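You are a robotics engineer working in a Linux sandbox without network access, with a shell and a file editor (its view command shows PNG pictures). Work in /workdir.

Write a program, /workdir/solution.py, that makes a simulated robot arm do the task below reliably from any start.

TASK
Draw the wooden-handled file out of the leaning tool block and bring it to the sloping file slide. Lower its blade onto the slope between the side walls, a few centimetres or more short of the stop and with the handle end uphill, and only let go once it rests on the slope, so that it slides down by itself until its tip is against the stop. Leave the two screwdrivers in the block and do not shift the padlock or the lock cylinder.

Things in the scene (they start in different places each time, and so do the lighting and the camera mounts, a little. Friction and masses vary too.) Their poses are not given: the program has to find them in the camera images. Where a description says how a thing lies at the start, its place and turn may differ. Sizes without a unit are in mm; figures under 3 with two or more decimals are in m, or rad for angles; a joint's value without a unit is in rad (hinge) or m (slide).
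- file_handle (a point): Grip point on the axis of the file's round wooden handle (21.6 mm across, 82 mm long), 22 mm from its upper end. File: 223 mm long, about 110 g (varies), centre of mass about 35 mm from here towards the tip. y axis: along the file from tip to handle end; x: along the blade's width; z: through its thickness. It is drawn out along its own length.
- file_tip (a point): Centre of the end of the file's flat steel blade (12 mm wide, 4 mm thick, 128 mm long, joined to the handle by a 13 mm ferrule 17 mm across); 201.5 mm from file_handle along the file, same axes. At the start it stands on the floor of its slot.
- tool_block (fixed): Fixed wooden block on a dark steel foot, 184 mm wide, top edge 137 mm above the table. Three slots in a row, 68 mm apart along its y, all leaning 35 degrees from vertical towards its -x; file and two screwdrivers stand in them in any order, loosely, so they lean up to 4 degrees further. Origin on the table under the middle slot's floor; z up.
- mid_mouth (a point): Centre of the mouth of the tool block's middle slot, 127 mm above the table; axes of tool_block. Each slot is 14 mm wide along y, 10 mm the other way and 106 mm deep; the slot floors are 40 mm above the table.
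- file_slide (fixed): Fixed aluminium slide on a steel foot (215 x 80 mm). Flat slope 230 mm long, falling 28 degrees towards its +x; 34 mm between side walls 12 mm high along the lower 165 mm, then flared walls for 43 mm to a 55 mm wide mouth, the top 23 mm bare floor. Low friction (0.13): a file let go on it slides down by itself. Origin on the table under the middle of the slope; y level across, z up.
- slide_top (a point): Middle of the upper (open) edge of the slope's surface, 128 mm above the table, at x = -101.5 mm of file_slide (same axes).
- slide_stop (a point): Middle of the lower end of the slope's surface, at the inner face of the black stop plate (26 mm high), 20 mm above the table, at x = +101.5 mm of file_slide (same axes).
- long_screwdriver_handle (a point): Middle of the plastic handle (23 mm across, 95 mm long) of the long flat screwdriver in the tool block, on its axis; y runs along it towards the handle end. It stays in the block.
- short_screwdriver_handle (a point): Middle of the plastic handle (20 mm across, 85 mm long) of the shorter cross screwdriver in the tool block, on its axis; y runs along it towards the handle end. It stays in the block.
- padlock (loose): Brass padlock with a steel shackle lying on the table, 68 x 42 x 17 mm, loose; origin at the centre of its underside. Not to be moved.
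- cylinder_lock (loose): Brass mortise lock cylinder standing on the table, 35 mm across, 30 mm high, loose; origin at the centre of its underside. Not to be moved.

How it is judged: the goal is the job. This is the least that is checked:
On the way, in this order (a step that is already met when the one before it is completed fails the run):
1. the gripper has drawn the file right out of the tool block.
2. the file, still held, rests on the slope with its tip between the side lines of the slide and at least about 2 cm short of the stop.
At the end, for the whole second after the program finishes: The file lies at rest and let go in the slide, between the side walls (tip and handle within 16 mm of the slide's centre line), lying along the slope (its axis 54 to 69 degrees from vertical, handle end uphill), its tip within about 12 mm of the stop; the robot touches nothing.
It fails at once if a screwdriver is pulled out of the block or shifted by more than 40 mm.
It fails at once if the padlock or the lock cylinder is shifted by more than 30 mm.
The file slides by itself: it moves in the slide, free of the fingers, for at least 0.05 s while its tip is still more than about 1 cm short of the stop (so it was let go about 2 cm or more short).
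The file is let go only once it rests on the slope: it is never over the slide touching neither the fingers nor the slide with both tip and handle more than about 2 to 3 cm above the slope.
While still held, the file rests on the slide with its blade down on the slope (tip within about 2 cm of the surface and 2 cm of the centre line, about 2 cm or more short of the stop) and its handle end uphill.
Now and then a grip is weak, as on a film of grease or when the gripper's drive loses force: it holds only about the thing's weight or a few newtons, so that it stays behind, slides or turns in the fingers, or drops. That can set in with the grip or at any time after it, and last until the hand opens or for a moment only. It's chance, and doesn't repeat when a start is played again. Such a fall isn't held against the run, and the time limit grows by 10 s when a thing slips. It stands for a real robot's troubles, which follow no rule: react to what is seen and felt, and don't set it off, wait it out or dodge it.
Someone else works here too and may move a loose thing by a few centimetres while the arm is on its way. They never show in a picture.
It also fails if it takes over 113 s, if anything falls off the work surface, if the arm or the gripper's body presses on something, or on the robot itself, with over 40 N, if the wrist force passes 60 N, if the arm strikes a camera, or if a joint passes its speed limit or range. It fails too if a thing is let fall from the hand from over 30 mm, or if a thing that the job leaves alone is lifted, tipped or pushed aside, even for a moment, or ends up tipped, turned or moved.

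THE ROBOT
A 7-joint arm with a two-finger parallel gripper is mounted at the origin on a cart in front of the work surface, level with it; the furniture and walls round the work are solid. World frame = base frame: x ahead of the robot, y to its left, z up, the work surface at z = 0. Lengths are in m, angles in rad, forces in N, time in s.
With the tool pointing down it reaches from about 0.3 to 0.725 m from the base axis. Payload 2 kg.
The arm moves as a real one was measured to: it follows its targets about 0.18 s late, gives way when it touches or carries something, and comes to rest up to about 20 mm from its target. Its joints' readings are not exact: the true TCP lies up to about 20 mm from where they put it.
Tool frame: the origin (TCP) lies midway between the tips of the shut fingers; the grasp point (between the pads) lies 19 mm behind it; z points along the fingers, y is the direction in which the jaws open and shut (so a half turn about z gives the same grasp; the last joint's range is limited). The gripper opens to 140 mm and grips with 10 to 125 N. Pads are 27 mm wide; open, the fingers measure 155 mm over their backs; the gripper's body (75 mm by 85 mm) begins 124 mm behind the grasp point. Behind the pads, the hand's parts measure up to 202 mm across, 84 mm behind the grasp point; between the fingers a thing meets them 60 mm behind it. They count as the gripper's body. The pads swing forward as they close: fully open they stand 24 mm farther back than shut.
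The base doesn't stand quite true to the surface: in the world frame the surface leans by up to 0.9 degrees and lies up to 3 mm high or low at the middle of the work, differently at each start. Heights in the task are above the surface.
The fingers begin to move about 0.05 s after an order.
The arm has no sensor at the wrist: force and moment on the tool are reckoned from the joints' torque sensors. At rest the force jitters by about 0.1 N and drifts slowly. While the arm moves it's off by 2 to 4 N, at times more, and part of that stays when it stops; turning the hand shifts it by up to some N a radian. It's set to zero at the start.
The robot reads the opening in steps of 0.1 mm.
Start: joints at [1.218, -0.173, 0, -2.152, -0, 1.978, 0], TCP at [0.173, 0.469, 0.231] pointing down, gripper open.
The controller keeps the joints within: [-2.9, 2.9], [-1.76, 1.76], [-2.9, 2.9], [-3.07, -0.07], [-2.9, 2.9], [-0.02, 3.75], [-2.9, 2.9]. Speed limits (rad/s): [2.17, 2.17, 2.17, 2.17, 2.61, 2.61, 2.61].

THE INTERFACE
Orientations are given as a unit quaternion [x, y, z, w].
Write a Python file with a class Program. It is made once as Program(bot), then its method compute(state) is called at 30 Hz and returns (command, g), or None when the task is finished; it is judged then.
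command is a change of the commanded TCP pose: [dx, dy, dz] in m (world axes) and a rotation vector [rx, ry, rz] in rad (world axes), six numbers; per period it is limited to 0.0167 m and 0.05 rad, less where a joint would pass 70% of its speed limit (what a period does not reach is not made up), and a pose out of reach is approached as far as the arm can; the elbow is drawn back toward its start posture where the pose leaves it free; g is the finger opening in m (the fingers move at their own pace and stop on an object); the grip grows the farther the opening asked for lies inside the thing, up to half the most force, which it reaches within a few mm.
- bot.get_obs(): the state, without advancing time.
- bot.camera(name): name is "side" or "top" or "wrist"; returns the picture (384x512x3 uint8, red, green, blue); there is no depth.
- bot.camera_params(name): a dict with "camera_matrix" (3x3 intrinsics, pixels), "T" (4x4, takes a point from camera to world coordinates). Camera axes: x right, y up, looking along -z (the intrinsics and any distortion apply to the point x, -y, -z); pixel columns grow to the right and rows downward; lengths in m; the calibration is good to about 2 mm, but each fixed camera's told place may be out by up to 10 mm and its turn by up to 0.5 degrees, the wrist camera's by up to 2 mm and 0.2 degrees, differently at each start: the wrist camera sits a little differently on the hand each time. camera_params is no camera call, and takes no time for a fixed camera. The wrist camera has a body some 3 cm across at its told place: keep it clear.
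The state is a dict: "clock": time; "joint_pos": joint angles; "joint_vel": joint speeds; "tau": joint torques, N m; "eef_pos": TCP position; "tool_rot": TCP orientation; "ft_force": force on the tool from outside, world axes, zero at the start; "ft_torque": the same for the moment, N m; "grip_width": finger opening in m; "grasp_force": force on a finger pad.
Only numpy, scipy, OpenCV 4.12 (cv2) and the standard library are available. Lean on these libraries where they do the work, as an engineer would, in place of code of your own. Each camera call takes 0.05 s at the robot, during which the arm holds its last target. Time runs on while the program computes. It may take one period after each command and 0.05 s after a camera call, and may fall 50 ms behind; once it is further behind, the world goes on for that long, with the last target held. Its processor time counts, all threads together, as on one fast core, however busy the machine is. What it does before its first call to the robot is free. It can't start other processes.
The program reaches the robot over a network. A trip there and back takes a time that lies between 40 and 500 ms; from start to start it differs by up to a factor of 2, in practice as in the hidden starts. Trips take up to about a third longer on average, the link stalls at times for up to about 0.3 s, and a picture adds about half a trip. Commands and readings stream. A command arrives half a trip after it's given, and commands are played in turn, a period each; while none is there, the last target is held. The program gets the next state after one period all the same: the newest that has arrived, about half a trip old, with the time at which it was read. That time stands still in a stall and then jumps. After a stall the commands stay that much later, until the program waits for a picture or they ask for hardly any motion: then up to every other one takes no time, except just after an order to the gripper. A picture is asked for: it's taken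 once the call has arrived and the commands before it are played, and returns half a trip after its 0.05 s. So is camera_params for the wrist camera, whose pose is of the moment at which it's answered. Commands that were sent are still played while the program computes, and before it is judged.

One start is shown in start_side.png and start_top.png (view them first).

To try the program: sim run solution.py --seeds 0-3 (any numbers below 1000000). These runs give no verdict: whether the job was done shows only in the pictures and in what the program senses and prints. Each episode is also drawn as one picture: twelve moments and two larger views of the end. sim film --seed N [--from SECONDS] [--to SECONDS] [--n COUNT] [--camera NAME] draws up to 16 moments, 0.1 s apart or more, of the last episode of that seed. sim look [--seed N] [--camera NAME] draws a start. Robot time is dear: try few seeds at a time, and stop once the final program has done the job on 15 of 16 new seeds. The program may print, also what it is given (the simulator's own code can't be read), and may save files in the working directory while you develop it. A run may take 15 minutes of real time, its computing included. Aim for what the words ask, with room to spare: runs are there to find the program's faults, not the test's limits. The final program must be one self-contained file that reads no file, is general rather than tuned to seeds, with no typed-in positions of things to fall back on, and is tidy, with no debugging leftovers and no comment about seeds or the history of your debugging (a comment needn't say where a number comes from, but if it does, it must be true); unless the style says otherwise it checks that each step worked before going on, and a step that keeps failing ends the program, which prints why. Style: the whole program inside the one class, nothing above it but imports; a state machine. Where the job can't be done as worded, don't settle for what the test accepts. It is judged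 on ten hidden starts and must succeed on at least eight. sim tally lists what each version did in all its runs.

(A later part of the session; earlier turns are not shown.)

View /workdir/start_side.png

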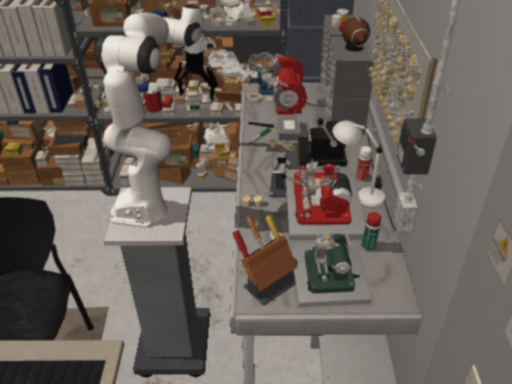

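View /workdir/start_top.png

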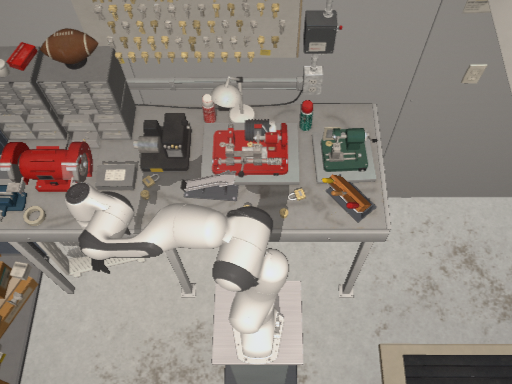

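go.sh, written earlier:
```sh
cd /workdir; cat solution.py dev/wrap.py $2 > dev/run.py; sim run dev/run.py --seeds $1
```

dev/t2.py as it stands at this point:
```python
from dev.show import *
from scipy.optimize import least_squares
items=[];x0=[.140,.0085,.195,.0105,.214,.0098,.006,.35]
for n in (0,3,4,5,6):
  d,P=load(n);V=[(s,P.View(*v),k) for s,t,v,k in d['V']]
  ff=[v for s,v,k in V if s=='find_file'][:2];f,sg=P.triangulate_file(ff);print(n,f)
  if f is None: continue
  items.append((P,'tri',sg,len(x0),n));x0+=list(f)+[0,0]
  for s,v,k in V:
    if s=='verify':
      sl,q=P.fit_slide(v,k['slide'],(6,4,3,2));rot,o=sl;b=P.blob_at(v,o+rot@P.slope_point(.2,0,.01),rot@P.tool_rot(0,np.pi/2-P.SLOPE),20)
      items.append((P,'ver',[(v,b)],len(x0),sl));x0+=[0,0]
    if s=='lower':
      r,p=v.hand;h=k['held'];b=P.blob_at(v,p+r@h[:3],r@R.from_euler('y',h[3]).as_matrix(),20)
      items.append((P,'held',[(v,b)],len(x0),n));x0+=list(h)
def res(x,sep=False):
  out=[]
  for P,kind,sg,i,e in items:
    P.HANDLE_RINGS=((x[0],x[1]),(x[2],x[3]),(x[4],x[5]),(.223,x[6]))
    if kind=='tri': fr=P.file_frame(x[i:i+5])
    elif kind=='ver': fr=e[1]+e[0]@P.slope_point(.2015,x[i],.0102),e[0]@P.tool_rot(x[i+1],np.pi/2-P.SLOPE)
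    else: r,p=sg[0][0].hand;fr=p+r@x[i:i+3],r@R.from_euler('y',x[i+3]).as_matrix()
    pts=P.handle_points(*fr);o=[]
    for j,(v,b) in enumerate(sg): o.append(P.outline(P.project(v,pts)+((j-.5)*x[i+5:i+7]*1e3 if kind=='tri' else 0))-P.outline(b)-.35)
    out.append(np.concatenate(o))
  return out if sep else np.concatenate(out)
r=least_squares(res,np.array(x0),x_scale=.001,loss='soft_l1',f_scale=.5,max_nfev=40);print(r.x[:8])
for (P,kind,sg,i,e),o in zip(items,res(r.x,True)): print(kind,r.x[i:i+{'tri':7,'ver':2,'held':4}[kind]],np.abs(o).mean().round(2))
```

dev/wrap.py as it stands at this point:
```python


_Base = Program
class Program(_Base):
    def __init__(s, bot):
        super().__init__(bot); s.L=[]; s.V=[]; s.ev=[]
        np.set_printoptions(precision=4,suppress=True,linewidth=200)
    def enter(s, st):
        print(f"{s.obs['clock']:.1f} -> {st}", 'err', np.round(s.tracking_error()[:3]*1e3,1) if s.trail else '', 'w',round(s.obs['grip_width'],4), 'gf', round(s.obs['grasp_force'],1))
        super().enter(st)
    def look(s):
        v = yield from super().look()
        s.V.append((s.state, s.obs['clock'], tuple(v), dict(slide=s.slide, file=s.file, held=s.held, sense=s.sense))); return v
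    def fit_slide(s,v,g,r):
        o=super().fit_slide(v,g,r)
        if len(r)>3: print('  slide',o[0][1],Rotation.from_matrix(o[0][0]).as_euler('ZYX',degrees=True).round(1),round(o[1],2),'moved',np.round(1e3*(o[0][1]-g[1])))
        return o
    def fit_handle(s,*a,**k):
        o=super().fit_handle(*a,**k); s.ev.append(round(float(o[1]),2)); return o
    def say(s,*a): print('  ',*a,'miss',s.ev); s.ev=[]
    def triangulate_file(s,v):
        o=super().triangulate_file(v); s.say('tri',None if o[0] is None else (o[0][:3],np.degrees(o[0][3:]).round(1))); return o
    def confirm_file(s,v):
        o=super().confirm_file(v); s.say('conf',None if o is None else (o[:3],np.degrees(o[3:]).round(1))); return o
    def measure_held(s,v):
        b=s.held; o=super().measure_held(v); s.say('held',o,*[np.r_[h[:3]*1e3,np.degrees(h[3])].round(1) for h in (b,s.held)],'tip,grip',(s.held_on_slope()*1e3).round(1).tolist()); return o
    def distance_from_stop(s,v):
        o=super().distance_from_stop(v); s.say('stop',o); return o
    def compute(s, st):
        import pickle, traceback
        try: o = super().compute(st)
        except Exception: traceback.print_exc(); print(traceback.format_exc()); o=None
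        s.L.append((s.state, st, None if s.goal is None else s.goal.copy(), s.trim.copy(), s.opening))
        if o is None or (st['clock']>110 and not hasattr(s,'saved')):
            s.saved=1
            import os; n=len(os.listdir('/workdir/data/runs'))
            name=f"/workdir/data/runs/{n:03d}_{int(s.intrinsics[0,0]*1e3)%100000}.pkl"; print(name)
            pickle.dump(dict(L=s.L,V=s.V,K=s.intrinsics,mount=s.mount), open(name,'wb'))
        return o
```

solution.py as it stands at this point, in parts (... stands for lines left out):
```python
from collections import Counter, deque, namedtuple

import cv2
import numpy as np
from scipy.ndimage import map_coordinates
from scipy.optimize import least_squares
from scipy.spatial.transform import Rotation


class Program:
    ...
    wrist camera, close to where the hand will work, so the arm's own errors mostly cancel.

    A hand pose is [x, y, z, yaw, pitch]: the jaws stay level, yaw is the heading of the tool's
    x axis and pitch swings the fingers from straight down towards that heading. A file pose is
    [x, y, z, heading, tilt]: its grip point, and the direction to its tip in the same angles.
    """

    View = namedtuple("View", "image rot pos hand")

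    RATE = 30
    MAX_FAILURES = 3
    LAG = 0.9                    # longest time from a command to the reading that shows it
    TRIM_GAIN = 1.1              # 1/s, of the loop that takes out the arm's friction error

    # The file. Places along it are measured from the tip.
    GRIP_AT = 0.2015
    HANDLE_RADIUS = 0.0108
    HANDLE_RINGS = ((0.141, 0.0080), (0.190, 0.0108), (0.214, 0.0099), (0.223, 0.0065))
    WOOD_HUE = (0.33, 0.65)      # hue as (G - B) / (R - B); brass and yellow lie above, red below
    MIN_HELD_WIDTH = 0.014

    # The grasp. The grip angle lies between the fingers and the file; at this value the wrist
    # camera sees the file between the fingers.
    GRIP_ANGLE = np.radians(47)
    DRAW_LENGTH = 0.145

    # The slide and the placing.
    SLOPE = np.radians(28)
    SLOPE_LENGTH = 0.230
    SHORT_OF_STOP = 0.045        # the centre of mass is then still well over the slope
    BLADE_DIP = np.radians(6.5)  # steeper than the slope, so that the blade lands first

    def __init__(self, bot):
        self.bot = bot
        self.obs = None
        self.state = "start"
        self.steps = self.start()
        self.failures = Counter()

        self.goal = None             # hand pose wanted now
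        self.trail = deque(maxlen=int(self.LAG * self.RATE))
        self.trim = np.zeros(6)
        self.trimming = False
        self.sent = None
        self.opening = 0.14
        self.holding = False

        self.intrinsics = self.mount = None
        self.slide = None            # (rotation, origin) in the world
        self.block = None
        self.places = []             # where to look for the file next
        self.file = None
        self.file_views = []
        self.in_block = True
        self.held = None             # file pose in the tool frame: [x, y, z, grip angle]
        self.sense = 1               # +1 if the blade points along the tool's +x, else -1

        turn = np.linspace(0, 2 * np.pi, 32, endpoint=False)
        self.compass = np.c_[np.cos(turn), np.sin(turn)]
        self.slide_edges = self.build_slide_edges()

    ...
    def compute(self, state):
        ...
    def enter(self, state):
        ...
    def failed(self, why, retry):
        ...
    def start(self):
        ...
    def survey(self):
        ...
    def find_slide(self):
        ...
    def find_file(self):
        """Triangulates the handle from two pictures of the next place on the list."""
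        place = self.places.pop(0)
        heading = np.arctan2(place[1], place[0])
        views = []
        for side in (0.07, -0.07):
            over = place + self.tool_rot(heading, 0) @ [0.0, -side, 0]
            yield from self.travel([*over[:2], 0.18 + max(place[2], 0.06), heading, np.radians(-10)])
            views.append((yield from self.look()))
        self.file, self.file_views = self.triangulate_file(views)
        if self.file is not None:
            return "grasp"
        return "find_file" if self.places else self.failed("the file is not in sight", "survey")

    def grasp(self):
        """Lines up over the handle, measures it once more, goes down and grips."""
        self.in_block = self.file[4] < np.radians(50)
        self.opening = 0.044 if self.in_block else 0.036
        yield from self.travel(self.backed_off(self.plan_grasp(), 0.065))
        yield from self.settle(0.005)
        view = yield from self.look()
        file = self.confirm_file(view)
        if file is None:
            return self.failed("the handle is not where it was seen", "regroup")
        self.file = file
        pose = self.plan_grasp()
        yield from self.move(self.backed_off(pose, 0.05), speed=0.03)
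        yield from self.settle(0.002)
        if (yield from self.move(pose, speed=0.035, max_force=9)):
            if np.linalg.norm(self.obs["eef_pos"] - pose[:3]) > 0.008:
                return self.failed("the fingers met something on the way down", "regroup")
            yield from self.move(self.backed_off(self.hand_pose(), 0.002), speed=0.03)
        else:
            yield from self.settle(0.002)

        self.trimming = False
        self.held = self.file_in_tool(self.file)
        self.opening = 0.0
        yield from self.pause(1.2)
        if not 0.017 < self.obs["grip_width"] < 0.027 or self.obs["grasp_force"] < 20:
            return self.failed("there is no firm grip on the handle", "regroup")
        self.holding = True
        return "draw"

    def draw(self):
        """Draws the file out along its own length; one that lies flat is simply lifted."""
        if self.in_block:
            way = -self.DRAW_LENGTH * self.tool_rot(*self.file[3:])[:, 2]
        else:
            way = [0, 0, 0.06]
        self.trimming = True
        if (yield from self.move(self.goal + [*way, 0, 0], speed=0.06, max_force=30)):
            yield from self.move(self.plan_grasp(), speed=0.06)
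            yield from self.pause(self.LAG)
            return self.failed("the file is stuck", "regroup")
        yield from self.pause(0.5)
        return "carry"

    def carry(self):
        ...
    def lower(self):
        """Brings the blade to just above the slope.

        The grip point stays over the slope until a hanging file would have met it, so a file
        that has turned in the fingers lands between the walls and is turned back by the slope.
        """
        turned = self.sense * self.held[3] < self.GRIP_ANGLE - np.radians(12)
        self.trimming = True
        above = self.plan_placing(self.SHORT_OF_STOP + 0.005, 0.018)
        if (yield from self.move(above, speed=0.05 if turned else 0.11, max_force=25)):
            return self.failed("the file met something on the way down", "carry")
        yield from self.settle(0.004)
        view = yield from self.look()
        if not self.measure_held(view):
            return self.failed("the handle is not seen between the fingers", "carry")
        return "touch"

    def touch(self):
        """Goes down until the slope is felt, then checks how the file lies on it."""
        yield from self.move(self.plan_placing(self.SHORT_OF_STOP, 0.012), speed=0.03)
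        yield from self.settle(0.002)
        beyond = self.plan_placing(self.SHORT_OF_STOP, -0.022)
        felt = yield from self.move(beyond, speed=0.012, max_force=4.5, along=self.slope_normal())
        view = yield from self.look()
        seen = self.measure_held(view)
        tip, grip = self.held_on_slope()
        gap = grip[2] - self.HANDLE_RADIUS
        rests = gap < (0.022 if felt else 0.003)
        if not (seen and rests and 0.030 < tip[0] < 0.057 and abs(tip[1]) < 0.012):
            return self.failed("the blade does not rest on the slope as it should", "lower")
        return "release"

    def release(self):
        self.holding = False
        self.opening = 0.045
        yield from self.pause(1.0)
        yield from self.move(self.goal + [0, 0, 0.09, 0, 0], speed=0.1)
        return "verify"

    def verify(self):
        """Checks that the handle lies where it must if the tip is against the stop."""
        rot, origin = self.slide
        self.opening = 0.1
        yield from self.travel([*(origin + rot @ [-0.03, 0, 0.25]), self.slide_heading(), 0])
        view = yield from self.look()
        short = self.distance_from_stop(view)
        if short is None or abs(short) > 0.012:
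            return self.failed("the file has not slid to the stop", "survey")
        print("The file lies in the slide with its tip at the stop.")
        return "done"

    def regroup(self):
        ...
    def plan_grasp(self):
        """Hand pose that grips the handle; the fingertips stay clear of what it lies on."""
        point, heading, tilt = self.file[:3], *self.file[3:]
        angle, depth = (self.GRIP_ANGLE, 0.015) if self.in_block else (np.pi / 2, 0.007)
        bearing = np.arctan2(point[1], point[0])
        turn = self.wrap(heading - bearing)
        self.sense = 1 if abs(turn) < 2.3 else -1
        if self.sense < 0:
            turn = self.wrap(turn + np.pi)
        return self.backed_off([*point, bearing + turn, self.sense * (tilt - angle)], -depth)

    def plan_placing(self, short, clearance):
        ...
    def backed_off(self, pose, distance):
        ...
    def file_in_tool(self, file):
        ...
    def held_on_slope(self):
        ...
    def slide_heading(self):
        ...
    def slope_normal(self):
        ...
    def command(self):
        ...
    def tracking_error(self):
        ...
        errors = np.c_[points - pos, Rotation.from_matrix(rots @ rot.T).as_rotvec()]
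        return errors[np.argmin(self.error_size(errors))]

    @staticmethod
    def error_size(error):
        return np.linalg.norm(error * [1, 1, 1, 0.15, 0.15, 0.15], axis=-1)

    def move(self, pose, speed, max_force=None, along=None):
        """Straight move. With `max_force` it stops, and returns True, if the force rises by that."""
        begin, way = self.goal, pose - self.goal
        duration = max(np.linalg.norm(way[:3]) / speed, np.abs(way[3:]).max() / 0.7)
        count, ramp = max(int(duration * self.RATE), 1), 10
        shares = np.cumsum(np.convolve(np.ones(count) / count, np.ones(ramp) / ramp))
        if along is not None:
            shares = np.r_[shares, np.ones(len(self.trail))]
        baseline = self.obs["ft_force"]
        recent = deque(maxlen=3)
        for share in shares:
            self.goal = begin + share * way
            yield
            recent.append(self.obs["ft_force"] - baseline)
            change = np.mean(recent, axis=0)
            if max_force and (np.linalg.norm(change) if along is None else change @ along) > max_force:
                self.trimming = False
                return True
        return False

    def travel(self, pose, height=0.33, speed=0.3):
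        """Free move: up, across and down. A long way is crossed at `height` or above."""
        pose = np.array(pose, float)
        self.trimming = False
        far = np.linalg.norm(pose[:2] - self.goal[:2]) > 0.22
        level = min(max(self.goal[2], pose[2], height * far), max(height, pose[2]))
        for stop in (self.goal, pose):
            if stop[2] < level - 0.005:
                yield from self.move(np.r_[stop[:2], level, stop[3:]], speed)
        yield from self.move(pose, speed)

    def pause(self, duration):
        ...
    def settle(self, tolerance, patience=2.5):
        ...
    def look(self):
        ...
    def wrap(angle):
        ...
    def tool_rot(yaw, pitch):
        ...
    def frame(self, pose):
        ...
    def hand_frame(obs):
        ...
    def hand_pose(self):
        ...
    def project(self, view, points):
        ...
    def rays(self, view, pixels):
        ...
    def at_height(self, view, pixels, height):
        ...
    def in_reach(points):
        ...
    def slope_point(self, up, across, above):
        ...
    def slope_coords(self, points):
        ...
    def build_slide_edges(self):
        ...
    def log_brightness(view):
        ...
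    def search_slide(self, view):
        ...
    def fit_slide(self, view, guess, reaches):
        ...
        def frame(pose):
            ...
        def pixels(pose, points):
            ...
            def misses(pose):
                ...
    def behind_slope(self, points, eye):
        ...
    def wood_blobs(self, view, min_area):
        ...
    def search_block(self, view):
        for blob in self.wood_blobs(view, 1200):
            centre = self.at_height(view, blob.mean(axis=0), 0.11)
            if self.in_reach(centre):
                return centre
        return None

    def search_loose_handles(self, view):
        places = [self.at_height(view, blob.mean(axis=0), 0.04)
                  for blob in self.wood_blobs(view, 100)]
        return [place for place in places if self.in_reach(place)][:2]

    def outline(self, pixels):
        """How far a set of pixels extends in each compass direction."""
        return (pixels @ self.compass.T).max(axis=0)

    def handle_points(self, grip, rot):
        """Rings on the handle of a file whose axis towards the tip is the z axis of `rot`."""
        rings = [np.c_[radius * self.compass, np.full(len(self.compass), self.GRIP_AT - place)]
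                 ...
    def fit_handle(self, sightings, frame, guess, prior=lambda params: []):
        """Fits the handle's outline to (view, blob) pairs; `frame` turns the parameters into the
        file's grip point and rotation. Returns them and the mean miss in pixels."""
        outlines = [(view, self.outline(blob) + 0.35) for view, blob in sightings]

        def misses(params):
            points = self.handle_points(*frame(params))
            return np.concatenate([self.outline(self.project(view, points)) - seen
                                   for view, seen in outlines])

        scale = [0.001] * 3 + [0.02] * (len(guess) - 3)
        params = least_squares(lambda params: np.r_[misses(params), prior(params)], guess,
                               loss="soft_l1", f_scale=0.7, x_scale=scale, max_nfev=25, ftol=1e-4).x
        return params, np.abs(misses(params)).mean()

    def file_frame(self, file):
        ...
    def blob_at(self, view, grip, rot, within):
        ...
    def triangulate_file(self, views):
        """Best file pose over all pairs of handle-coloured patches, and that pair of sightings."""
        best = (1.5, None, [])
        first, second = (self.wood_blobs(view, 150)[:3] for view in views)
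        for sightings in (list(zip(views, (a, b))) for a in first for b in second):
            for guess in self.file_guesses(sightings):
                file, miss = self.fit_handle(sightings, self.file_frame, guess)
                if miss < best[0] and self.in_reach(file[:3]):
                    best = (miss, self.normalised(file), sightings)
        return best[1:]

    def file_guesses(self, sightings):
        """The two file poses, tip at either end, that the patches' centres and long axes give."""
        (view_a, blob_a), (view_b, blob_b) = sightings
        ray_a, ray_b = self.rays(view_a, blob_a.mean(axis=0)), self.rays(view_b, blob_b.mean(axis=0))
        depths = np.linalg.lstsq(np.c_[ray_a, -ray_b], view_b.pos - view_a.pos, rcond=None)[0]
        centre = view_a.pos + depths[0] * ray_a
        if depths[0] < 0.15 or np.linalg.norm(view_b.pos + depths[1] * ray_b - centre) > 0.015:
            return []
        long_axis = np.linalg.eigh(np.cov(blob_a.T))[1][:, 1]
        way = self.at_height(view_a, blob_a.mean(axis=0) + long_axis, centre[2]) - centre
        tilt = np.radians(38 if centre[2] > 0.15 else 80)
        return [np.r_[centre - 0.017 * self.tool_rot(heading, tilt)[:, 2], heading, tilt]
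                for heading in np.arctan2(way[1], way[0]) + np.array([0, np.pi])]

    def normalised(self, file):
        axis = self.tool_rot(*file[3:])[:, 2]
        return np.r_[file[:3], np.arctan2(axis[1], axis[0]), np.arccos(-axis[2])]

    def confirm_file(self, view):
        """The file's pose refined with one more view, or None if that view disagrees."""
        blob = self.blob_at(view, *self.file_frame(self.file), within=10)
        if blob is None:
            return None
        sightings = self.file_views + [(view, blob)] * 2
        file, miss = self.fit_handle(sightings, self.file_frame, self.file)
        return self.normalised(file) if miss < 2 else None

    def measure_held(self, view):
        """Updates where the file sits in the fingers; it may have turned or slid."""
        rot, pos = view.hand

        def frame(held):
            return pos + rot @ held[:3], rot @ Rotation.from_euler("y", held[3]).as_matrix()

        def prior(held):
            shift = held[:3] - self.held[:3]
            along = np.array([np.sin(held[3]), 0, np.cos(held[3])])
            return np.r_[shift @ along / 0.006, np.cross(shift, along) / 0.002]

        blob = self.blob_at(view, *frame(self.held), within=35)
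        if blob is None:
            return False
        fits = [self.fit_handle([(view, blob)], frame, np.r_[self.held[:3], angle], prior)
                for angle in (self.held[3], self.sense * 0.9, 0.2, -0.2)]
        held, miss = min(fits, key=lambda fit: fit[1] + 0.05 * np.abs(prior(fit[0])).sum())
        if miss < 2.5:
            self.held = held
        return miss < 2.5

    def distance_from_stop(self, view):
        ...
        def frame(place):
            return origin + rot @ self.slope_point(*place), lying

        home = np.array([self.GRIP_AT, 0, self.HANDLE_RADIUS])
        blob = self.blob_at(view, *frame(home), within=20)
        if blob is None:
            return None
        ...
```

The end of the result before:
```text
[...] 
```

```bash
cd /workdir; sed -i 's/-P.outline(b)-.35)/-P.outline(b)-.8)/; s/(.223,x\[6\]))/(.223,.006))/' dev/t2.py; python3 -m dev.t2 | tail -12
python3 -c "
from dev.show import *
for n in (0,4,6):
  d,P=load(n);L=[l for l in d['L'] if l[0]=='touch' and l[1]['eef_pos'][2]>.145]
  F=np.array([l[1]['ft_force'] for l in L]);T=np.array([l[1]['ft_torque'] for l in L]);r=P.hand_frame(L[0][1])[0]
  print([round(float(np.ptp((T-k*np.cross(r[:,2],F))@r[:,1])),2) for k in (0,.05,.1,.15,.2,.25)],np.ptp([l[1]['tau'] for l in L],axis=0))
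"
```

```text
[ 0.1413  0.0092  0.213   0.0102  0.2202  0.0088 -0.6357  8.6438]
tri [ 0.469  -0.2545  0.1999 -0.7521  0.6884 -0.0012 -0.0003] 0.27
held [-0.0037 -0.0014 -0.029   0.769 ] 0.28
ver [-0.0048 -0.0021] 0.72
tri [ 0.4722 -0.2562  0.1901 -0.954   0.6981  0.0005  0.0005] 0.19
tri [ 0.4535 -0.233   0.1921 -0.8989  0.7099 -0.0003  0.0001] 0.25
held [-0.0057 -0.0013 -0.0334  0.7421] 0.3
ver [ 0.     -0.0461] 0.76
tri [ 0.4722 -0.2543  0.1969 -0.8578  0.6983  0.0005  0.0005] 0.29
tri [ 0.4874 -0.2253  0.194  -0.8755  0.687  -0.0012  0.0001] 0.2
held [-0.0071 -0.0014 -0.0262  0.7586] 0.3
ver [-0.0024 -0.0212] 0.65
[0.44, 0.31, 0.18, 0.07, 0.1, 0.22] [2.0524 1.5955 1.9762 2.994  0.9128 0.9517 0.3907]
[0.13, 0.09, 0.11, 0.17, 0.25, 0.33] [0.8809 3.8078 0.9032 2.7132 0.189  0.6388 0.5192]
[0.82, 0.69, 0.56, 0.44, 0.32, 0.23] [0.9969 2.9534 1.0016 2.9604 0.9752 1.6844 0.8156]
```

```bash
cd /workdir; python3 - <<'E'
s=open('solution.py').read()
def rep(a,b,n=1):
    global s
    assert s.count(a)>=1,a
    s=s.replace(a,b)
def cut(a,b,new):
    global s
    i=s.index(a);j=s.index(b,i);s=s[:i]+new+s[j:]
rep("SHORT_OF_STOP = 0.045","SHORT_OF_STOP = 0.042");rep("np.radians(6.5)","np.radians(7.5)")
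rep("(self.GRIP_ANGLE, 0.015)","(self.GRIP_ANGLE, 0.011)")
rep("[0.0, -side, 0]","[0.035, -side, 0]");rep("0.18 + max(place[2], 0.06)","0.29")
cut("    def grasp(self):","        self.trimming = False\n        self.held =",'''    def grasp(self):
        """Lines up over the handle, measures it once more, goes down and grips."""
        self.in_block = self.file[4] < np.radians(50)
        self.opening = 0.044 if self.in_block else 0.036
        ready = self.backed_off(self.plan_grasp(), 0.065)
        yield from self.travel([*ready[:2], max(ready[2], 0.25), *ready[3:]])
        if (yield from self.move(ready, speed=0.07, until=self.pushed(12))):
            return self.failed("the hand met something on the way down", "regroup")
        yield from self.settle(0.006)
        view = yield from self.look()
        file = self.confirm_file(view)
        if file is None:
            return self.failed("the handle is not where it was seen", "regroup")
        self.file = file
        pose = self.plan_grasp()
        yield from self.move(self.backed_off(pose, 0.055), speed=0.03)
        yield from self.settle(0.003)
        if (yield from self.move(pose, speed=0.035, until=self.pushed(9))):
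            if np.linalg.norm(self.obs["eef_pos"] - pose[:3]) > 0.016:
                return self.failed("the fingers met something on the way down", "regroup")
            yield from self.move(self.backed_off(self.hand_pose(), 0.003), speed=0.03)
        yield from self.settle(0.003, patience=1.5)

''')
rep("speed=0.06, max_force=30","speed=0.06, until=self.pushed(30)")
rep("0.11, max_force=25","0.11, until=self.pushed(25)")
rep("self.plan_placing(self.SHORT_OF_STOP + 0.005, 0.018)","self.plan_placing(self.SHORT_OF_STOP, 0.018)")
rep('''"carry")
        yield from self.settle(0.004)
''','''"carry")
        yield from self.settle(0.004, patience=0.5)
''')
cut("    def touch(self):","    def verify(",'''    def touch(self):
        """Goes down until the slope is felt, then checks how the file lies on it."""
        yield from self.move(self.plan_placing(self.SHORT_OF_STOP, 0.016), speed=0.03)
        yield from self.settle(0.003, patience=3.5)
        free_bending, pushed = self.bending(), self.pushed(5.5, along=self.slope_normal())

        def on_slope():
            blade_bears = self.bending() - free_bending > 0.35 and self.held_on_slope()[0][2] < 0.003
            return pushed() or blade_bears

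        beyond = self.plan_placing(self.SHORT_OF_STOP, -0.028)
        felt = yield from self.move(beyond, speed=0.010, until=on_slope)
        view = yield from self.look()
        seen = self.measure_held(view)
        tip, grip = self.held_on_slope()
        rests = tip[2] < 0.008 and grip[2] - self.HANDLE_RADIUS < (0.022 if felt else 0.004)
        if not (seen and rests and 0.030 < tip[0] < 0.055 and abs(tip[1]) < 0.013):
            return self.failed("the blade does not rest on the slope as it should", "lower")
        return "release"

    def release(self):
        """Opens the fingers and takes the weight of the arm off the slope, then rises."""
        self.holding = False
        self.opening = 0.045
        yield from self.move(self.goal + [0, 0, 0.015, 0, 0], speed=0.1)
        yield from self.pause(0.5)
        yield from self.move(self.goal + [0, 0, 0.08, 0, 0], speed=0.15)
        return "verify"

''')
cut("    def move(self,","    def travel(",'''    def move(self, pose, speed, until=None):
        """Straight move. It stops early, and returns True, once the test `until` is met."""
        begin, way = self.goal, pose - self.goal
        duration = max(np.linalg.norm(way[:3]) / speed, np.abs(way[3:]).max() / 0.8)
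        count, ramp = max(int(duration * self.RATE), 1), 10
        for share in np.cumsum(np.convolve(np.ones(count) / count, np.ones(ramp) / ramp)):
            self.goal = begin + share * way
            yield
            if until and until():
                self.trimming = False
                return True
        return False

    def pushed(self, limit, along=None):
        """Test of whether the force on the tool has changed by `limit` from what it is now."""
        before, recent = self.obs["ft_force"], deque(maxlen=3)

        def test():
            recent.append(self.obs["ft_force"] - before)
            change = np.mean(recent, axis=0)
            return (np.linalg.norm(change) if along is None else change @ along) > limit

        return test

    def bending(self):
        """Moment about the jaws' axis near the grip; it grows when the blade's tip is pushed up."""
        rot, _ = self.hand_frame(self.obs)
        moment = self.obs["ft_torque"] - np.cross(0.18 * rot[:, 2], self.obs["ft_force"])
        return self.sense * moment @ rot[:, 1]

''')
cut("    def search_loose_handles","    def outline",'''    def search_loose_handles(self, view):
        """Places of the wood-coloured patches that are too small to be the block."""
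        places = [self.at_height(view, blob.mean(axis=0), 0.04)
                  for blob in self.wood_blobs(view, 80) if len(blob) < 800]
        return [place for place in places if self.in_reach(place)][:2]

''')
rep('''        """Fits the handle's outline to (view, blob) pairs; `frame` turns the parameters into the
        file's grip point and rotation. Returns them and the mean miss in pixels."""
        outlines = [(view, self.outline(blob) + 0.35) for view, blob in sightings]
''','''        """Fits the handle's outline to the sightings; `frame` turns the parameters into the
        file's grip point and rotation. Returns them and the mean miss in pixels."""
        outlines = [(seen.view, self.outline(seen.blob) + 0.5, seen.sides) for seen in sightings]
''')
rep('''[self.outline(self.project(view, points)) - seen
                                   for view, seen in outlines]''','''[(self.outline(self.project(view, points)) - outline)[sides]
                                   for view, outline, sides in outlines]''')
rep('''hand")
''','''hand")
    Sighting = namedtuple("Sighting", "view blob sides", defaults=[slice(None)])
''')
rep("(list(zip(views, (a, b))) for a in first for b in second)","(list(map(self.Sighting, views, pair)) for pair in product(first, second))")
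rep("namedtuple\n\n","namedtuple\nfrom itertools import product\n\n")
rep("(view_a, blob_a), (view_b, blob_b) = sightings","(view_a, blob_a, _), (view_b, blob_b, _) = sightings")
rep("fit_handle([(view, blob)]","fit_handle([self.Sighting(view, blob)]")
rep("self.wood_blobs(view, 150)[:3] for view in views)","[blob for blob in self.wood_blobs(view, 150) if len(blob) < 2000][:3]\n                         for view in views)")
cut("    def confirm_file","    def measure_held",'''    def confirm_file(self, view):
        """The file's pose refined with one more view, or None if that view disagrees.
        Only the handle's upper half counts: the lower may be seen against the wooden block."""
        grip, rot = self.file_frame(self.file)
        blob = self.blob_at(view, grip, rot, within=10)
        if blob is None:
            return None
        middle, end = self.project(view, grip + np.outer([0.02, -0.02], rot[:, 2]))
        way = (end - middle) / np.linalg.norm(end - middle)
        upper = blob[((blob - middle) @ way > 0) & (np.linalg.norm(blob - end, axis=1) < 50)]
        if len(upper) < 100:
            return None
        sightings = self.file_views + [self.Sighting(view, upper, self.compass @ way > -0.05)] * 4
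        file, miss = self.fit_handle(sightings, self.file_frame, self.file)
        return self.normalised(file) if miss < 2 else None

''')
rep("np.cross(shift, along) / 0.002","np.cross(shift, along) / 0.003")
rep("((0.141, 0.0080), (0.190, 0.0108), (0.214, 0.0099), (0.223, 0.0065))","((0.140, 0.0085), (0.195, 0.0104), (0.213, 0.0099), (0.223, 0.0060))")
open('solution.py','w').write(s)
E
python3 -c "
from dev.show import *
for n in (0,3,4,5,6):
  d,P=load(n);V=[(s,P.View(*v),k) for s,t,v,k in d['V']]
  P.file,P.file_views=P.triangulate_file([V[2][1],V[3][1]]);print(P.file,P.confirm_file(V[4][1]))
"
cat >> dev/wrap.py <<'E'
    def release(s):
        s.say('F',s.obs['ft_force'].round(1),'bend',round(s.bending(),2))
        return (yield from super().release())
    def touch(s):
        s.say('F',s.obs['ft_force'].round(1),'bend',round(s.bending(),2))
        return (yield from super().touch())
E
sed -i "s/if len(r)>3: print/if len(r)>4: print/; s/^        print(f\"{s.obs\['clock'\]:.1f} -> {st}\".*/        print(f\"{s.obs['clock']:.1f} -> {st}\", 'w',round(s.obs['grip_width'],4), 'gf', round(s.obs['grasp_force'],1))/" dev/wrap.py
bash dev/go.sh 7-14
```

```text
[ 0.469  -0.2537  0.1972 -0.752   0.6863] [ 0.4698 -0.2538  0.1981 -0.7677  0.6699]
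[ 0.472  -0.2565  0.192  -0.9475  0.6816] [ 0.4724 -0.2565  0.192  -0.9562  0.6752]
[ 0.4535 -0.2328  0.1918 -0.895   0.6991] [ 0.4544 -0.2325  0.1911 -0.9178  0.69  ]
[ 0.472  -0.2546  0.1989 -0.8502  0.6799] [ 0.4727 -0.2547  0.1989 -0.8629  0.6685]
[ 0.4874 -0.2244  0.1909 -0.8738  0.69  ] [ 0.4885 -0.2241  0.1905 -0.9001  0.6771]
seed 7: ran (58.87 s, 0.66 s of it while the program computed)
  peaks (forces smoothed over 0.04 s; joint_speed as a share of its limit): {'wrist_N': 2.91, 'joint_speed': 0.56}
  printed:
    0.3 -> survey w 0.1399 gf 0.0
    6.1 -> find_slide w 0.1399 gf 0.0
      slide [0.4712 0.2755 0.0177] [75.2 -0.2 -1.5] 0.91 moved [-5. 11.  9.]
    10.8 -> find_file w 0.1399 gf 0.0
       tri (array([ 0.3757, -0.307 ,  0.1978]), array([-52.1,  37.6])) miss [0.39, 3.44]
    19.3 -> grasp w 0.1399 gf 0.0
       conf (array([ 0.3755, -0.307 ,  0.1974]), array([-51.9,  37.7])) miss [0.33]
    30.6 -> draw w 0.0188 gf 60.8
    33.8 -> carry w 0.0188 gf 60.9
       held True [  2.5   0.  -10.2  46.8] [  1.4  -0.4 -15.   48.8] tip,grip [[103.3, 7.6, 216.0], [303.6, 7.4, 238.1]] miss [0.53, 0.53, 2.04, 2.04]
    40.7 -> lower w 0.0188 gf 60.9
       held True [  1.4  -0.4 -15.   48.8] [  0.   -0.5 -17.2  48.7] tip,grip [[43.7, 2.5, 18.2], [243.5, 0.6, 44.6]] miss [0.47, 0.47, 2.09, 2.09]
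    46.0 -> touch w 0.0188 gf 60.9
       F [-1.4 -1.  -2.5] bend -0.29 miss []
       held True [  0.   -0.5 -17.2  48.7] [ -0.4  -0.6 -18.8  49.3] tip,grip [[39.4, -6.2, -4.0], [239.5, -3.7, 19.6]] miss [0.48, 0.48, 2.03, 2.03]
    52.7 -> release w 0.0188 gf 61.1
       F [-0.2  0.3  3.1] bend 0.35 miss []
    54.5 -> verify w 0.045 gf 0.0
       stop -0.0035279767019489316 miss [1.16]
    The file lies in the slide with its tip at the stop.
    57.3 -> done w 0.1001 gf 0.0
    /workdir/data/runs/007_79252.pkl
seed 8: ran (58.53 s, 0.56 s of it while the program computed)
  peaks (forces smoothed over 0.04 s; joint_speed as a share of its limit): {'wrist_N': 3.01, 'joint_speed': 0.43}
  printed:
    0.3 -> survey w 0.1399 gf 0.0
    6.3 -> find_slide w 0.1399 gf 0.0
      slide [0.5444 0.2243 0.0123] [96.4  1.4 -0.5] 0.92 moved [-4.  5. 14.]
    11.5 -> find_file w 0.1399 gf 0.0
       tri (array([ 0.4384, -0.2196,  0.195 ]), array([-39.6,  39.3])) miss [0.6, 0.78]
    20.4 -> grasp w 0.1399 gf 0.0
       conf (array([ 0.439 , -0.2204,  0.197 ]), array([-39.6,  38.1])) miss [0.51]
    30.2 -> draw w 0.0188 gf 60.7
    33.4 -> carry w 0.0188 gf 60.8
       held True [ -0.2   0.  -11.8  47.1] [ -0.7  -0.1 -15.   49.1] tip,grip [[105.7, 2.5, 215.2], [306.1, 3.3, 236.3]] miss [0.44, 0.44, 2.0, 2.0]
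    40.6 -> lower w 0.0188 gf 60.8
       held True [ -0.7  -0.1 -15.   49.1] [ -1.5  -0.3 -17.3  48.8] tip,grip [[42.3, 1.9, 20.2], [242.0, 1.0, 46.6]] miss [0.44, 0.44, 1.99, 1.99]
    45.8 -> touch w 0.0188 gf 60.9
       F [ 0.4  0.1 -0.7] bend -0.32 miss []
       held True [ -1.5  -0.3 -17.3  48.8] [ -1.9  -0.4 -19.   49.6] tip,grip [[41.6, -8.3, -5.9], [241.8, -6.1, 16.7]] miss [0.48, 0.48, 1.81, 1.81]
    52.4 -> release w 0.0188 gf 60.9
       F [1.1 2.9 1.6] bend 0.48 miss []
    54.1 -> verify w 0.045 gf 0.0
       stop -0.004393454292817595 miss [0.65]
    The file lies in the slide with its tip at the stop.
    56.9 -> done w 0.1001 gf 0.0
    /workdir/data/runs/009_79252.pkl
seed 9: ran (56.25 s, 0.4 s of it while the program computed)
  peaks (forces smoothed over 0.04 s; joint_speed as a share of its limit): {'wrist_N': 3.02, 'joint_speed': 0.55}
  printed:
    0.3 -> survey w 0.1399 gf 0.0
    6.1 -> find_slide w 0.1399 gf 0.0
      slide [0.5475 0.2011 0.0063] [78.4  1.  -0.6] 0.89 moved [-4.  5.  9.]
    10.7 -> find_file w 0.1399 gf 0.0
       tri (array([ 0.4238, -0.3094,  0.2007]), array([-36.8,  37.1])) miss [0.42, 3.8]
    19.3 -> grasp w 0.1399 gf 0.0
       conf (array([ 0.4235, -0.3101,  0.201 ]), array([-35.8,  36.8])) miss [0.54]
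    28.8 -> draw w 0.0188 gf 60.9
    32.0 -> carry w 0.0188 gf 61.0
       held True [  1.7   0.  -12.1  47. ] [  1.7  -1.4 -14.   49.3] tip,grip [[108.8, 10.9, 213.0], [309.1, 6.3, 235.3]] miss [0.44, 0.44, 1.65, 1.65]
    38.6 -> lower w 0.0188 gf 61.1
       held True [  1.7  -1.4 -14.   49.3] [  0.8  -1.6 -15.9  49.2] tip,grip [[42.9, 0.9, 19.8], [242.7, 0.4, 45.7]] miss [0.36, 0.36, 1.55, 1.55]
    43.7 -> touch w 0.0188 gf 61.0
       F [-0.4 -0.3 -3.1] bend 0.01 miss []
       held True [  0.8  -1.6 -15.9  49.2] [  0.4  -1.6 -16.7  50.5] tip,grip [[39.0, -8.1, -3.2], [239.4, -7.0, 18.1]] miss [0.39, 0.39, 1.5, 1.5]
    50.1 -> release w 0.0188 gf 60.8
       F [-1.1  0.6  1.4] bend 1.03 miss []
    51.9 -> verify w 0.045 gf 0.0
       stop -0.005315771214528864 miss [0.65]
    The file lies in the slide with its tip at the stop.
    54.6 -> done w 0.1001 gf 0.0
    /workdir/data/runs/008_79252.pkl
seed 10: ran (77.06 s, 0.52 s of it while the program computed)
  peaks (forces smoothed over 0.04 s; joint_speed as a share of its limit): {'wrist_N': 36.94, 'joint_speed': 0.56}
  printed:
    0.3 -> survey w 0.1399 gf 0.0
    6.1 -> find_slide w 0.1399 gf 0.0
      slide [0.4358 0.1931 0.0101] [95.   0.3 -0.7] 0.98 moved [-3. 11.  5.]
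    11.3 -> find_file w 0.1399 gf 0.0
       tri (array([ 0.5206, -0.2846,  0.1608]), array([126.1, 140.3])) miss [0.49, 0.44]
    21.1 -> grasp w 0.1399 gf 0.0
       conf None miss []
    'grasp' failed: the handle is not where it was seen. Going to 'regroup'.
    28.6 -> regroup w 0.036 gf 13.2
    30.4 -> find_file w 0.036 gf 11.2
       tri (array([ 0.5044, -0.2607,  0.1991]), array([-53.6,  38.9])) miss [0.69, 4.79]
    36.2 -> grasp w 0.036 gf 0.0
       conf (array([ 0.5046, -0.2609,  0.1994]), array([-53.8,  38.5])) miss [0.52]
    'grasp' failed: there is no firm grip on the handle. Going to 'regroup'.
    52.1 -> regroup w 0.0 gf 0.0
    53.9 -> find_file w 0.044 gf 0.0
       tri (array([ 0.5048, -0.2624,  0.1935]), array([-53.7,  39.2])) miss [0.59, 3.41]
    59.4 -> grasp w 0.044 gf 0.0
       conf (array([ 0.5044, -0.2634,  0.1957]), array([-52.5,  38.5])) miss [0.48]
    Giving up, 'grasp' keeps failing: there is no firm grip on the handle.
    75.2 -> give_up w 0.0 gf 2.8
    /workdir/data/runs/010_79252.pkl
seed 11: ran (57.92 s, 0.48 s of it while the program computed)
  peaks (forces smoothed over 0.04 s; joint_speed as a share of its limit): {'wrist_N': 3.73, 'joint_speed': 0.54}
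  printed:
    0.3 -> survey w 0.1399 gf 0.0
    6.1 -> find_slide w 0.1399 gf 0.0
      slide [0.4491 0.2017 0.0078] [76.3  1.2 -1.2] 0.96 moved [-7.  9.  6.]
    10.8 -> find_file w 0.1399 gf 0.0
       tri (array([ 0.3563, -0.3184,  0.196 ]), array([-56.6,  39.2])) miss [0.42, 3.61]
    19.4 -> grasp w 0.1399 gf 0.0
       conf (array([ 0.3569, -0.319 ,  0.1977]), array([-56.7,  38. ])) miss [0.39]
    29.3 -> draw w 0.0185 gf 60.8
    32.5 -> carry w 0.0185 gf 60.9
       held True [  0.2   0.  -12.1  47.1] [ -0.5  -1.4 -13.7  49.2] tip,grip [[101.4, 6.3, 221.9], [302.0, 6.3, 240.1]] miss [0.51, 0.51, 1.56, 1.56]
    39.4 -> lower w 0.0185 gf 61.0
       held True [ -0.5  -1.4 -13.7  49.2] [ -0.9  -1.6 -15.1  49.1] tip,grip [[43.3, 1.9, 17.4], [242.9, 0.5, 44.6]] miss [0.43, 0.43, 1.77, 1.77]
    44.7 -> touch w 0.0185 gf 61.0
       F [-0.  -1.8 -0.4] bend 0.12 miss []
       held True [ -0.9  -1.6 -15.1  49.1] [ -1.6  -1.6 -16.2  50.3] tip,grip [[39.1, -2.5, -6.1], [239.7, -2.5, 12.4]] miss [0.42, 0.42, 1.69, 1.69]
    51.8 -> release w 0.0185 gf 61.1
       F [-1.1  1.2  3.9] bend 1.15 miss []
    53.5 -> verify w 0.045 gf 0.0
       stop -0.0036449585935144913 miss [0.8]
    The file lies in the slide with its tip at the stop.
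    56.4 -> done w 0.1001 gf 0.0
    /workdir/data/runs/012_79252.pkl
seed 12: ran (55.95 s, 0.6 s of it while the program computed)
  peaks (forces smoothed over 0.04 s; joint_speed as a share of its limit): {'wrist_N': 2.68, 'joint_speed': 0.43}
  printed:
    0.2 -> survey w 0.1399 gf 0.0
    5.8 -> find_slide w 0.1399 gf 0.0
      slide [0.4583 0.23   0.011 ] [76.7  0.7 -1.8] 0.98 moved [-4.  9.  9.]
    10.3 -> find_file w 0.1399 gf 0.0
       tri (array([ 0.4407, -0.2098,  0.1999]), array([-61.3,  39.7])) miss [0.5, 3.13]
    18.1 -> grasp w 0.1399 gf 0.0
       conf (array([ 0.4417, -0.2094,  0.2   ]), array([-63. ,  39.4])) miss [0.49]
    27.5 -> draw w 0.0188 gf 60.3
    30.7 -> carry w 0.0188 gf 60.5
       held True [  1.8   0.  -10.9  47. ] [ -0.1  -0.5 -16.   48.3] tip,grip [[110.1, 4.3, 210.9], [310.1, 4.2, 235.9]] miss [0.55, 0.55, 1.91, 1.91]
    37.1 -> lower w 0.0188 gf 60.6
       held True [ -0.1  -0.5 -16.   48.3] [ -1.3  -0.8 -18.9  47.6] tip,grip [[45.5, -0.1, 18.1], [245.0, -0.9, 46.5]] miss [0.52, 0.52, 2.02, 2.02]
    41.9 -> touch w 0.0188 gf 60.6
       F [-3.5  1.7 -1.2] bend -0.66 miss []
       held True [ -1.3  -0.8 -18.9  47.6] [ -1.6  -1.  -20.1  49. ] tip,grip [[40.4, -3.0, -4.7], [241.1, -2.8, 13.5]] miss [0.57, 0.57, 2.07, 2.07]
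    50.2 -> release w 0.0188 gf 60.9
       F [-2.3  3.8  3.8] bend -0.18 miss []
    52.0 -> verify w 0.045 gf 0.0
       stop -0.003934859467238261 miss [1.1]
    The file lies in the slide with its tip at the stop.
    54.4 -> done w 0.1001 gf 0.0
    /workdir/data/runs/011_79252.pkl
seed 13: ran (61.86 s, 0.53 s of it while the program computed)
  peaks (forces smoothed over 0.04 s; joint_speed as a share of its limit): {'wrist_N': 3.23, 'joint_speed': 0.57}
  printed:
    0.3 -> survey w 0.1399 gf 0.0
    6.1 -> find_slide w 0.1399 gf 0.0
      slide [0.5599 0.2469 0.0124] [78.1  0.7 -0.6] 0.94 moved [-5.  7.  7.]
    10.9 -> find_file w 0.1399 gf 0.0
       tri (array([ 0.388 , -0.3163,  0.2011]), array([-57.6,  37.4])) miss [0.49, 3.6]
    19.5 -> grasp w 0.1399 gf 0.0
       conf (array([ 0.3884, -0.3172,  0.2023]), array([-57.4,  36.1])) miss [0.44]
    32.7 -> draw w 0.0182 gf 61.5
    35.9 -> carry w 0.0182 gf 61.3
       held True [ -1.5   0.  -10.7  47.8] [ -2.   -1.9 -11.8  49.8] tip,grip [[102.6, -1.2, 213.8], [303.0, 1.5, 234.7]] miss [0.45, 0.45, 1.62, 1.62]
    43.1 -> lower w 0.0182 gf 61.5
       held True [ -2.   -1.9 -11.8  49.8] [ -2.4  -1.9 -12.3  49.7] tip,grip [[42.4, 3.3, 18.9], [242.2, 1.2, 44.7]] miss [0.37, 0.37, 1.56, 1.56]
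    48.2 -> touch w 0.0182 gf 61.4
       F [ 2.  -1.2 -0.8] bend -0.25 miss []
       held True [ -2.4  -1.9 -12.3  49.7] [ -2.9  -1.9 -13.6  50.9] tip,grip [[38.2, -9.0, -5.5], [238.6, -5.9, 15.1]] miss [0.44, 0.44, 1.49, 1.49]
    55.7 -> release w 0.0182 gf 61.3
       F [1.1 3.1 3. ] bend 0.63 miss []
    57.5 -> verify w 0.045 gf 0.0
       stop -0.005188085539464232 miss [0.55]
    The file lies in the slide with its tip at the stop.
    60.3 -> done w 0.1001 gf 0.0
    /workdir/data/runs/013_79252.pkl
seed 14: ran (62.41 s, 0.51 s of it while the program computed)
  peaks (forces smoothed over 0.04 s; joint_speed as a share of its limit): {'wrist_N': 3.25, 'joint_speed': 0.54}
  printed:
    0.3 -> survey w 0.1399 gf 0.0
    6.1 -> find_slide w 0.1399 gf 0.0
      slide [0.5629 0.2009 0.0076] [95.9  1.3 -1.5] 0.86 moved [-4.  8.  8.]
    11.2 -> find_file w 0.1399 gf 0.0
       tri (array([ 0.4573, -0.2605,  0.1969]), array([-37.7,  38.8])) miss [0.64, 3.36]
    20.1 -> grasp w 0.1399 gf 0.0
       conf (array([ 0.4577, -0.2617,  0.199 ]), array([-36.9,  37.5])) miss [0.51]
    32.0 -> draw w 0.0186 gf 60.9
    35.2 -> carry w 0.0186 gf 60.9
       held True [ -2.    0.  -12.8  47.1] [ -1.2  -0.9 -14.3  49.8] tip,grip [[103.6, 3.0, 216.0], [304.3, 2.7, 233.8]] miss [0.35, 0.35, 1.78, 1.78]
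    42.2 -> lower w 0.0186 gf 60.9
       held True [ -1.2  -0.9 -14.3  49.8] [ -1.9  -1.1 -16.2  49.4] tip,grip [[43.6, -0.5, 17.7], [243.1, -2.1, 45.6]] miss [0.38, 0.38, 1.73, 1.73]
    47.3 -> touch w 0.0186 gf 60.9
       F [-0.3  1.1 -2.5] bend -0.47 miss []
       held True [ -1.9  -1.1 -16.2  49.4] [ -2.2  -1.1 -17.8  49.8] tip,grip [[40.1, -3.4, -4.7], [240.4, -3.9, 17.7]] miss [0.37, 0.37, 1.8, 1.8]
    56.3 -> release w 0.0185 gf 61.1
       F [-2.4  3.   1.8] bend 0.31 miss []
    58.1 -> verify w 0.045 gf 0.0
       stop -0.0061689290557968846 miss [0.53]
    The file lies in the slide with its tip at the stop.
    60.8 -> done w 0.1001 gf 0.0
    /workdir/data/runs/014_79252.pkl
seed 7 drawn, picture: /workdir/pics/film_17_7.png
seed 8 drawn, picture: /workdir/pics/film_17_8.png
seed 9 drawn, picture: /workdir/pics/film_17_9.png
seed 10 drawn, picture: /workdir/pics/film_17_10.png
seed 11 drawn, picture: /workdir/pics/film_17_11.png
seed 12 drawn, picture: /workdir/pics/film_17_12.png
seed 13 drawn, picture: /workdir/pics/film_17_13.png
seed 14 drawn, picture: /workdir/pics/film_17_14.png
8 run
```

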